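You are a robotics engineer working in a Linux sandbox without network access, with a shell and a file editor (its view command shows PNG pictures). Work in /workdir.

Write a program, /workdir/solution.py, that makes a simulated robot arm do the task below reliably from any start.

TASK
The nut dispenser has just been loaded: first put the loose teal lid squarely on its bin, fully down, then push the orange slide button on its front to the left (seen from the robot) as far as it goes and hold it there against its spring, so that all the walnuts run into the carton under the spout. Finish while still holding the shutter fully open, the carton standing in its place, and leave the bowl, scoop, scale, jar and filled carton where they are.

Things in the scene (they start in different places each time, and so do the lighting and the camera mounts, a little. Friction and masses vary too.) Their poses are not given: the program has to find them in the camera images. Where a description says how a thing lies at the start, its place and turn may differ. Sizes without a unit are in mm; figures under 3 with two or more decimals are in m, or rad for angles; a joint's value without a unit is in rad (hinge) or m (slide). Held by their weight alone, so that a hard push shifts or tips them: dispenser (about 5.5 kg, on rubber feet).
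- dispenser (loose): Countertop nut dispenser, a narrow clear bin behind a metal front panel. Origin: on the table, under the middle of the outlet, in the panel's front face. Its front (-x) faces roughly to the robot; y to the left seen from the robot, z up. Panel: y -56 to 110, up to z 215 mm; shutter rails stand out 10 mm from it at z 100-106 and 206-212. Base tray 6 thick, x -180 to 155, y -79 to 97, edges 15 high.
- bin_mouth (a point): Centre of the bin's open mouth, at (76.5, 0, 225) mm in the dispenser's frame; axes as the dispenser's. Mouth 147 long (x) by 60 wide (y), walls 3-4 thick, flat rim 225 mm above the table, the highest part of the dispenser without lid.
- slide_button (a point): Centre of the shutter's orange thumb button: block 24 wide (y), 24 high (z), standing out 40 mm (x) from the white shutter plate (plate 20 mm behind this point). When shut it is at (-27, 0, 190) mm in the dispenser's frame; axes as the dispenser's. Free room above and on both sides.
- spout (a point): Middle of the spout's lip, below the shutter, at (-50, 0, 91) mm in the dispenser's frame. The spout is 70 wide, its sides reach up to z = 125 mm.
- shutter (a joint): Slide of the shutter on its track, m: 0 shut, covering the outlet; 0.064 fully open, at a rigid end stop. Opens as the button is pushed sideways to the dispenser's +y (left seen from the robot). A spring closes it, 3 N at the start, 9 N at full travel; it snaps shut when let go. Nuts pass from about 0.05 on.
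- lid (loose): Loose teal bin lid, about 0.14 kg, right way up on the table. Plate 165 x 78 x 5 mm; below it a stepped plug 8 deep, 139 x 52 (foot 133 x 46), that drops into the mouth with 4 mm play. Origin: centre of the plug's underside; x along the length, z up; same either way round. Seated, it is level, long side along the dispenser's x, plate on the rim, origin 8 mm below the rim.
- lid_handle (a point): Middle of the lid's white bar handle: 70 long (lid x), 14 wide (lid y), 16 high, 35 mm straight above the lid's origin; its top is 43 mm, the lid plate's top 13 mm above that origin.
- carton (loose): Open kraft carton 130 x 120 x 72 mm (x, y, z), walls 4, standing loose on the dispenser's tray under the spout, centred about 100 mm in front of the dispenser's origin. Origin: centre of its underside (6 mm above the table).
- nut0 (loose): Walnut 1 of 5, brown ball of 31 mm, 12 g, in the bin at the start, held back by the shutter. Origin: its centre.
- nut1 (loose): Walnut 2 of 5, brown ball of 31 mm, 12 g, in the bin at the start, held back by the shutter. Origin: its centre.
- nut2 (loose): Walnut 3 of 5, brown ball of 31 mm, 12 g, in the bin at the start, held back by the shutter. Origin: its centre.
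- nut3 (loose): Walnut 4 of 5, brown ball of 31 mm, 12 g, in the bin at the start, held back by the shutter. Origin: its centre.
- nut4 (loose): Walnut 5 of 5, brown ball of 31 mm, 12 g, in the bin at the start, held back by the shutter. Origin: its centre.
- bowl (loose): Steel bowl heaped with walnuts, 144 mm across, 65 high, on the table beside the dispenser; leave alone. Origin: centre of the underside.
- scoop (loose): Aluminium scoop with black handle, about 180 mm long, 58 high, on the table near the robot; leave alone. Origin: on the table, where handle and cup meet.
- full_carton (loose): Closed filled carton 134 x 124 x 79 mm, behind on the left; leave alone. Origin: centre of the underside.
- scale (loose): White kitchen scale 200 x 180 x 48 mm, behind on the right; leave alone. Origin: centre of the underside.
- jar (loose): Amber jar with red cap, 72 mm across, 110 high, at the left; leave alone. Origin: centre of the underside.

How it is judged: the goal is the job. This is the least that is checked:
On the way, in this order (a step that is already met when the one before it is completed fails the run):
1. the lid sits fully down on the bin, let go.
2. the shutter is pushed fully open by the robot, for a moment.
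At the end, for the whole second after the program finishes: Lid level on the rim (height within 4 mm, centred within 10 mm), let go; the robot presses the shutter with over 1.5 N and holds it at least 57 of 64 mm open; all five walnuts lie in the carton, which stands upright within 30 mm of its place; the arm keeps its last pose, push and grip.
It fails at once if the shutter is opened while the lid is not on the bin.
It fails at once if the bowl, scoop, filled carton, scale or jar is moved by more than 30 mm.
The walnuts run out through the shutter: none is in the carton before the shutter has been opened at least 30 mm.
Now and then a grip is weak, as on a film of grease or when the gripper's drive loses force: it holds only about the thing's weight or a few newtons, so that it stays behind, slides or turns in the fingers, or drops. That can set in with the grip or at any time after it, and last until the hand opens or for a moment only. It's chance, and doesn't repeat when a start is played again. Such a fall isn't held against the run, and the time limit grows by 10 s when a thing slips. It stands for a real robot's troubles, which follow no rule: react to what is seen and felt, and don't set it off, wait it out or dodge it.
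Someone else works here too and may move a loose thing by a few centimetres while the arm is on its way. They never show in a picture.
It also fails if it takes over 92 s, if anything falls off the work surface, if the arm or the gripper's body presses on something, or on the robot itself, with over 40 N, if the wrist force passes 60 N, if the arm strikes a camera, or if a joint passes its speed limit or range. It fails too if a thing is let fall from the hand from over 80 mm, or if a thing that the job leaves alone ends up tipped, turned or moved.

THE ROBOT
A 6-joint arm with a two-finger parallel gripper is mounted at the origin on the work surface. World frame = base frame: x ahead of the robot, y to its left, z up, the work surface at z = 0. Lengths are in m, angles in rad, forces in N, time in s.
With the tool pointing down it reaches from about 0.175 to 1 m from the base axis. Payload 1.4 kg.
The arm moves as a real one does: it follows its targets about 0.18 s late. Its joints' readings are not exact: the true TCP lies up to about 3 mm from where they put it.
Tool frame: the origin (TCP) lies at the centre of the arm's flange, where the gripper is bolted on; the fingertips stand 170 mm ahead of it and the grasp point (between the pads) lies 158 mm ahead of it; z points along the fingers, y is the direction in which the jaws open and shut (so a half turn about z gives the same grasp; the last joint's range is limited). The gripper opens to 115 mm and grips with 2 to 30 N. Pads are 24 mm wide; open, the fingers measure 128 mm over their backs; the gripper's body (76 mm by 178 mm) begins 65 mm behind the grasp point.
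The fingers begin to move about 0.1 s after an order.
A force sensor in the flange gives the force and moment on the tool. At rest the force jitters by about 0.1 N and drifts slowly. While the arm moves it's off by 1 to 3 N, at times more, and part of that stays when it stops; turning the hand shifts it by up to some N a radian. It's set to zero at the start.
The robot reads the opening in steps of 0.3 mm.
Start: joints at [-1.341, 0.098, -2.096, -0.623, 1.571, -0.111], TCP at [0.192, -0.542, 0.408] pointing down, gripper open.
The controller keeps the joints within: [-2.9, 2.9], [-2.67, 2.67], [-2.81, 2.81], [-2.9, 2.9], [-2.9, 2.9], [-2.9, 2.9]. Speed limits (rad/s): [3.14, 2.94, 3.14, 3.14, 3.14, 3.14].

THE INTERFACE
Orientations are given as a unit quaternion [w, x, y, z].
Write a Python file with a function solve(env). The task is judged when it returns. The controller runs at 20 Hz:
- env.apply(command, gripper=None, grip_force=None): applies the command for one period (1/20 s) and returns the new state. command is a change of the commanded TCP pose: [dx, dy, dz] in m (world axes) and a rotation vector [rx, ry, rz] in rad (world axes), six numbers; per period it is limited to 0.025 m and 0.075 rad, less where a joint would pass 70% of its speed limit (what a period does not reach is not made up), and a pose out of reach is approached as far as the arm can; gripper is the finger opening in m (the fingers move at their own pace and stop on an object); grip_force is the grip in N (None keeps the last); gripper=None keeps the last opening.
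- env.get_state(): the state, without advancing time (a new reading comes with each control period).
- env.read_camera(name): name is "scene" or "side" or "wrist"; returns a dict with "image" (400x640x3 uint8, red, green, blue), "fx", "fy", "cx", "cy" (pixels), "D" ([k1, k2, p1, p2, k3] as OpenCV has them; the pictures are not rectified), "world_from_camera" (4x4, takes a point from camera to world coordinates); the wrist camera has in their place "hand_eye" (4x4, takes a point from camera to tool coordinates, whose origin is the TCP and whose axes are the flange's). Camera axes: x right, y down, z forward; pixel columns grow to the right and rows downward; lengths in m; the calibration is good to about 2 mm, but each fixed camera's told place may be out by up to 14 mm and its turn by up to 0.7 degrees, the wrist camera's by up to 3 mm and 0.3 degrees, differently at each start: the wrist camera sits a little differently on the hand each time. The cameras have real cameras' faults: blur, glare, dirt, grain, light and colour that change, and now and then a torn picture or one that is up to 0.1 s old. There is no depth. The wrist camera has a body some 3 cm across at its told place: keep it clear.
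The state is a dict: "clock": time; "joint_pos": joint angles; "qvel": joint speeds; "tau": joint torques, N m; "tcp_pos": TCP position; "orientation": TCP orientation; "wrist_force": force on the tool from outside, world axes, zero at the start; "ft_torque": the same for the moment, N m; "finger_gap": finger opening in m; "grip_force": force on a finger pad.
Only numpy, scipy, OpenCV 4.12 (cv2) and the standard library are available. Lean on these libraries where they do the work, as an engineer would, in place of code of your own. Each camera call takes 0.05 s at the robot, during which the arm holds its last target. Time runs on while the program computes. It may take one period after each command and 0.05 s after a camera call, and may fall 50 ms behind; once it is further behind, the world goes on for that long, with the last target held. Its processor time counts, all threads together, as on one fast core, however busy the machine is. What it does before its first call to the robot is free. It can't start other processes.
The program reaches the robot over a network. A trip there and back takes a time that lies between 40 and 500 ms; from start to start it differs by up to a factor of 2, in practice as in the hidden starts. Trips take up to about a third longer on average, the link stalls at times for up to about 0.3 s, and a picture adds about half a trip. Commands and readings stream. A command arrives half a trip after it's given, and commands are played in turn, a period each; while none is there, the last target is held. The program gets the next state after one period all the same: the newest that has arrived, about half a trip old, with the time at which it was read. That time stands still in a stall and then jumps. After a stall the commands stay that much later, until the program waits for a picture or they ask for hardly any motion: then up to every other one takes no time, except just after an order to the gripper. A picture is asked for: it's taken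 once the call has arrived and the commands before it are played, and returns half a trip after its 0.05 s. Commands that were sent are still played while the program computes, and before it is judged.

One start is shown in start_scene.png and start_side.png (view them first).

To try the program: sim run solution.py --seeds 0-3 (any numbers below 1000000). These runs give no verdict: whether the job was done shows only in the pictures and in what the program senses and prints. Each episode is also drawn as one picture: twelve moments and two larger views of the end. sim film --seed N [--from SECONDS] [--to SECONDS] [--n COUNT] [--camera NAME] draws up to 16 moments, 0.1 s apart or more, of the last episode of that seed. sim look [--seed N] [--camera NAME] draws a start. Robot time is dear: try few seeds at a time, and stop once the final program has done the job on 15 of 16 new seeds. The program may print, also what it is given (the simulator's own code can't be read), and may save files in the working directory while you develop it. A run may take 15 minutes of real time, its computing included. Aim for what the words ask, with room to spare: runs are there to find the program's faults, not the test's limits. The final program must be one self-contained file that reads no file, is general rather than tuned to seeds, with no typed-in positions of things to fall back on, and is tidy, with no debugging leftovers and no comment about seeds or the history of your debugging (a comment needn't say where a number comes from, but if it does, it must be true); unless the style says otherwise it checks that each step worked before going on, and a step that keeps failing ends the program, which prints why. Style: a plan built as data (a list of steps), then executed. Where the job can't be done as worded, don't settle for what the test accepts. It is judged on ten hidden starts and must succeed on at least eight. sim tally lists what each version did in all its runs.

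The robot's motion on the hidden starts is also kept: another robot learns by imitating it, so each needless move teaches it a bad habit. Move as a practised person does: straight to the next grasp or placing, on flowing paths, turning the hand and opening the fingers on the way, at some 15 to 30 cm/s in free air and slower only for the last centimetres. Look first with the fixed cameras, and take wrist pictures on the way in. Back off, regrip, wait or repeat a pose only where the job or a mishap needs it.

View /workdir/start_scene.png

View /workdir/start_side.png

```bash
cd /workdir; ls -la; sim --help; sim run --help; sim look --help; sim film --help; nproc; python3 -c "import sys;print(sys.version)"; pip list 2>/dev/null
```

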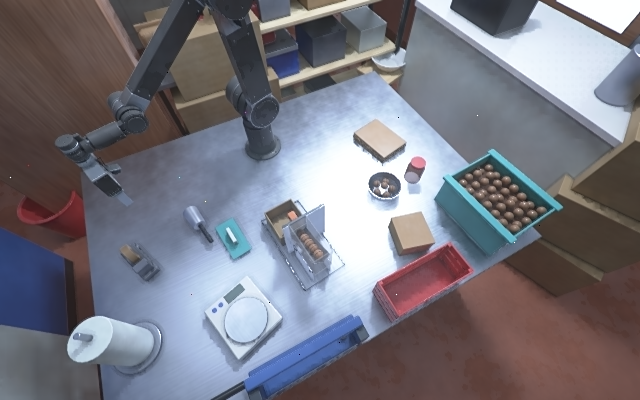

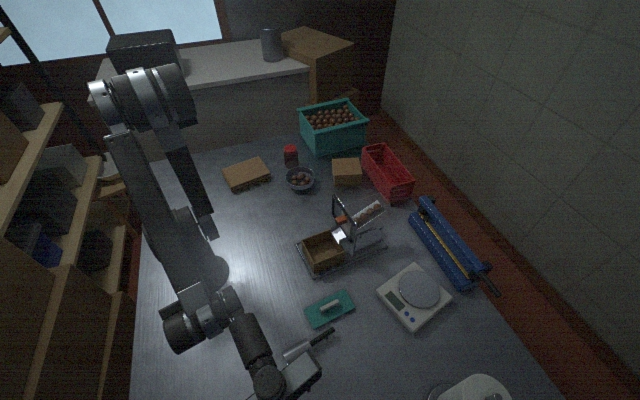

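```text
total 752
drwxr-xr-x  3 agent agent   4096 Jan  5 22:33 .
drwxr-xr-x 23 root  root    4096 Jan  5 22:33 ..
drwxr-xr-x  2 agent agent   4096 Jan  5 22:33 pics
-rw-r--r--  1 agent agent 309114 Jan  1  1970 start_scene.png
-rw-r--r--  1 agent agent 443617 Jan  1  1970 start_side.png
usage: sim [-h] {run,look,film,tally} ...

positional arguments:
  {run,look,film,tally}

options:
  -h, --help            show this help message and exit
usage: sim run [-h] [--seeds SEEDS] [--film] program

positional arguments:
  program

options:
  -h, --help     show this help message and exit
  --seeds SEEDS
  --film
usage: sim look [-h] [--seed SEED] [--camera CAMERA]

options:
  -h, --help       show this help message and exit
  --seed SEED
  --camera CAMERA
usage: sim film [-h] [--seed SEED] [--from START] [--to STOP] [--n N]
                [--camera CAMERA]

options:
  -h, --help       show this help message and exit
  --seed SEED
  --from START
  --to STOP
  --n N
  --camera CAMERA
4
3.13.15 (main, Aug  5 2026, 12:25:43) [GCC 15.3.0]
```

```bash
cd /workdir; mkdir -p d; cat > probe0.py <<'E'
import numpy as np, pickle, os, time
def solve(env):
    s=env.get_state()
    out={'s':s}
    for n in ['scene','side','wrist','scene','side']:
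        c=env.read_camera(n); out.setdefault(n,[]).append(c)
        print(n, env.get_state()['clock'])
    np.set_printoptions(precision=4,suppress=True)
    print(s)
    for n in ['scene','side','wrist']:
        print({k:v for k,v in out[n][0].items() if k!='image'})
    k=len([f for f in os.listdir('d') if f.startswith('p0_')])
    pickle.dump(out,open(f'd/p0_{time.time_ns()}.pkl','wb'))
E
time sim run probe0.py --seeds 0-1; ls d pics; sim look --seed 2; sim look --seed 3 --camera wrist; sim tally
```

```text
seed 0: ran (2.58 s)
  peaks (forces smoothed over 0.04 s; joint_speed as a share of its limit): {'wrist_N': 0.02, 'joint_speed': 0.0}
  printed:
    scene 0.1917
    side 0.4417
    wrist 0.7
    scene 0.9667
    side 1.2167
    {'clock': 0.0, 'joint_pos': array([-1.3414,  0.0986, -2.0957, -0.6224,  1.5708, -0.1114]), 'qvel': array([ 0.0003, -0.0002, -0.0005, -0.0011, -0.0007,  0.0001]), 'tau': array([  0.0023, -17.6875,  15.268 ,  -2.2844,  -0.0053,   0.0021]), 'tcp_pos': array([ 0.1922, -0.542 ,  0.4079]), 'orientation': array([-0.0004,  0.8168, -0.577 , -0.0004]), 'wrist_force': array([0., 0., 0.]), 'ft_torque': array([-0.    , -0.0005,  0.0003]), 'grip_force': 0.0, 'finger_gap': 0.115192}
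    {'fx': 290.55555555555554, 'fy': 290.55555555555554, 'cx': 319.77777777777777, 'cy': 199.77777777777777, 'D': array([0., 0., 0., 0., 0.]), 'world_from_camera': array([[ 0.4306,  0.7637, -0.481 ,  0.9999],
           [ 0.9025, -0.3597,  0.2368, -0.2012],
           [ 0.0079, -0.5361, -0.8441,  1.0708],
           [ 0.    ,  0.    ,  0.    ,  1.    ]])}
    {'fx': 291.3, 'fy': 291.3, 'cx': 319.65555555555557, 'cy': 205.48888888888888, 'D': array([0., 0., 0., 0., 0.]), 'world_from_camera': array([[ 0.9339, -0.277 ,  0.2258,  0.2218],
           [-0.357 , -0.693 ,  0.6264, -0.667 ],
           [-0.017 , -0.6656, -0.7461,  1.0079],
           [ 0.    ,  0.    ,  0.    ,  1.    ]])}
    {'fx': 360.3333333333333, 'fy': 360.1666666666667, 'cx': 320.3333333333333, 'cy': 199.83333333333334, 'D': array([-0.028 ,  0.0185,  0.    ,  0.    ,  0.    ]), 'hand_eye': array([[-0.0004, -0.9638, -0.2666,  0.0706],
           [ 1.    , -0.    , -0.0013,  0.0206],
           [ 0.0012, -0.2666,  0.9638,  0.0189],
           [ 0.    ,  0.    ,  0.    ,  1.    ]])}
seed 1: ran (3.18 s)
  peaks (forces smoothed over 0.04 s; joint_speed as a share of its limit): {'wrist_N': 0.02, 'joint_speed': 0.0}
  printed:
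    scene 0.2583
    side 0.6333
    wrist 1.0
    scene 1.4
    side 1.775
    {'clock': 0.0, 'joint_pos': array([-1.3414,  0.0986, -2.0957, -0.6224,  1.5708, -0.1114]), 'qvel': array([-0.0002,  0.0001, -0.0004, -0.0008,  0.0006,  0.0007]), 'tau': array([  0.0034, -17.6943,  15.2706,  -2.2837,   0.0005,   0.0048]), 'tcp_pos': array([ 0.1922, -0.542 ,  0.4079]), 'orientation': array([-0.0004,  0.8168, -0.577 , -0.0004]), 'wrist_force': array([0., 0., 0.]), 'ft_torque': array([0.0056, 0.0037, 0.0021]), 'grip_force': 0.0, 'finger_gap': 0.115192}
    {'fx': 290.55555555555554, 'fy': 290.55555555555554, 'cx': 319.77777777777777, 'cy': 199.77777777777777, 'D': array([0., 0., 0., 0., 0.]), 'world_from_camera': array([[ 0.4419,  0.7779, -0.4468,  0.9876],
           [ 0.8971, -0.3861,  0.215 , -0.1781],
           [-0.0053, -0.4959, -0.8684,  1.0635],
           [ 0.    ,  0.    ,  0.    ,  1.    ]])}
    {'fx': 291.3, 'fy': 291.3, 'cx': 319.65555555555557, 'cy': 205.48888888888888, 'D': array([0., 0., 0., 0., 0.]), 'world_from_camera': array([[ 0.949 , -0.2394,  0.2054,  0.2385],
           [-0.3153, -0.7038,  0.6366, -0.6704],
           [-0.0078, -0.6688, -0.7434,  1.0046],
           [ 0.    ,  0.    ,  0.    ,  1.    ]])}
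    {'fx': 360.3333333333333, 'fy': 360.1666666666667, 'cx': 320.3333333333333, 'cy': 199.83333333333334, 'D': array([-0.028 ,  0.0185,  0.    ,  0.    ,  0.    ]), 'hand_eye': array([[-0.0004, -0.9638, -0.2666,  0.0706],
           [ 1.    , -0.    , -0.0013,  0.0206],
           [ 0.0012, -0.2666,  0.9638,  0.0189],
           [ 0.    ,  0.    ,  0.    ,  1.    ]])}
2 run
d:
p0_1799188605411830491.pkl
p0_1799188606384999145.pkl

pics:
picture: /workdir/pics/look_1.png
picture: /workdir/pics/look_2.png
version 1, probe0.py: 2 runs, on seeds 0-1; peak wrist force 0 N, highest fall 0 mm, largest shift of a thing to be left alone 0 mm
The program as it stands hasn't run.

real	0m9.454s
user	0m0.043s
sys	0m0.007s
```

View /workdir/pics/look_1.png

View /workdir/pics/look_2.png

```bash
cd /workdir; ls pics; python3 -c "
import cv2,pickle,glob,numpy as np
print(cv2.imread('pics/look_1.png').shape)
rows=[]
for f in sorted(glob.glob('d/p0_*')):
    o=pickle.load(open(f,'rb'))
    a=o['scene'][0]['image'][160:320,190:390]; b=o['side'][0]['image'][180:340,240:440]
    rows.append(cv2.resize(np.hstack([a,b]),None,fx=4,fy=4,interpolation=cv2.INTER_CUBIC))
cv2.imwrite('v.png',np.vstack(rows)[...,::-1])
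"
```

View /workdir/v.png

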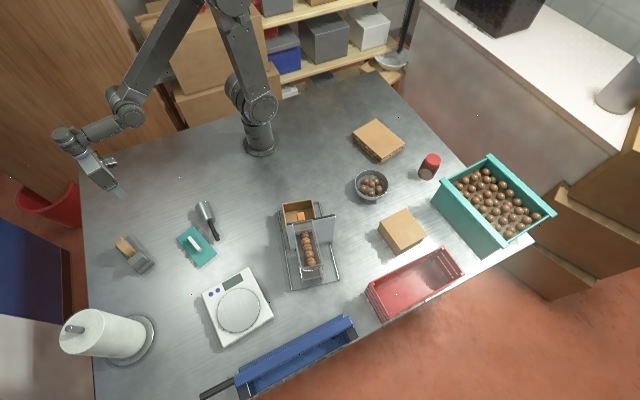

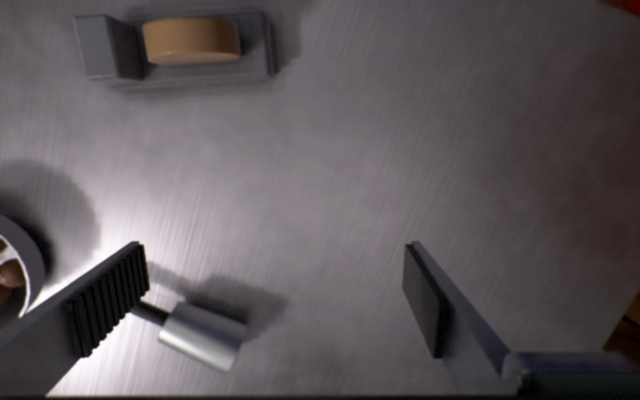

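```text
look_1.png
look_2.png
(400, 640, 3)
```

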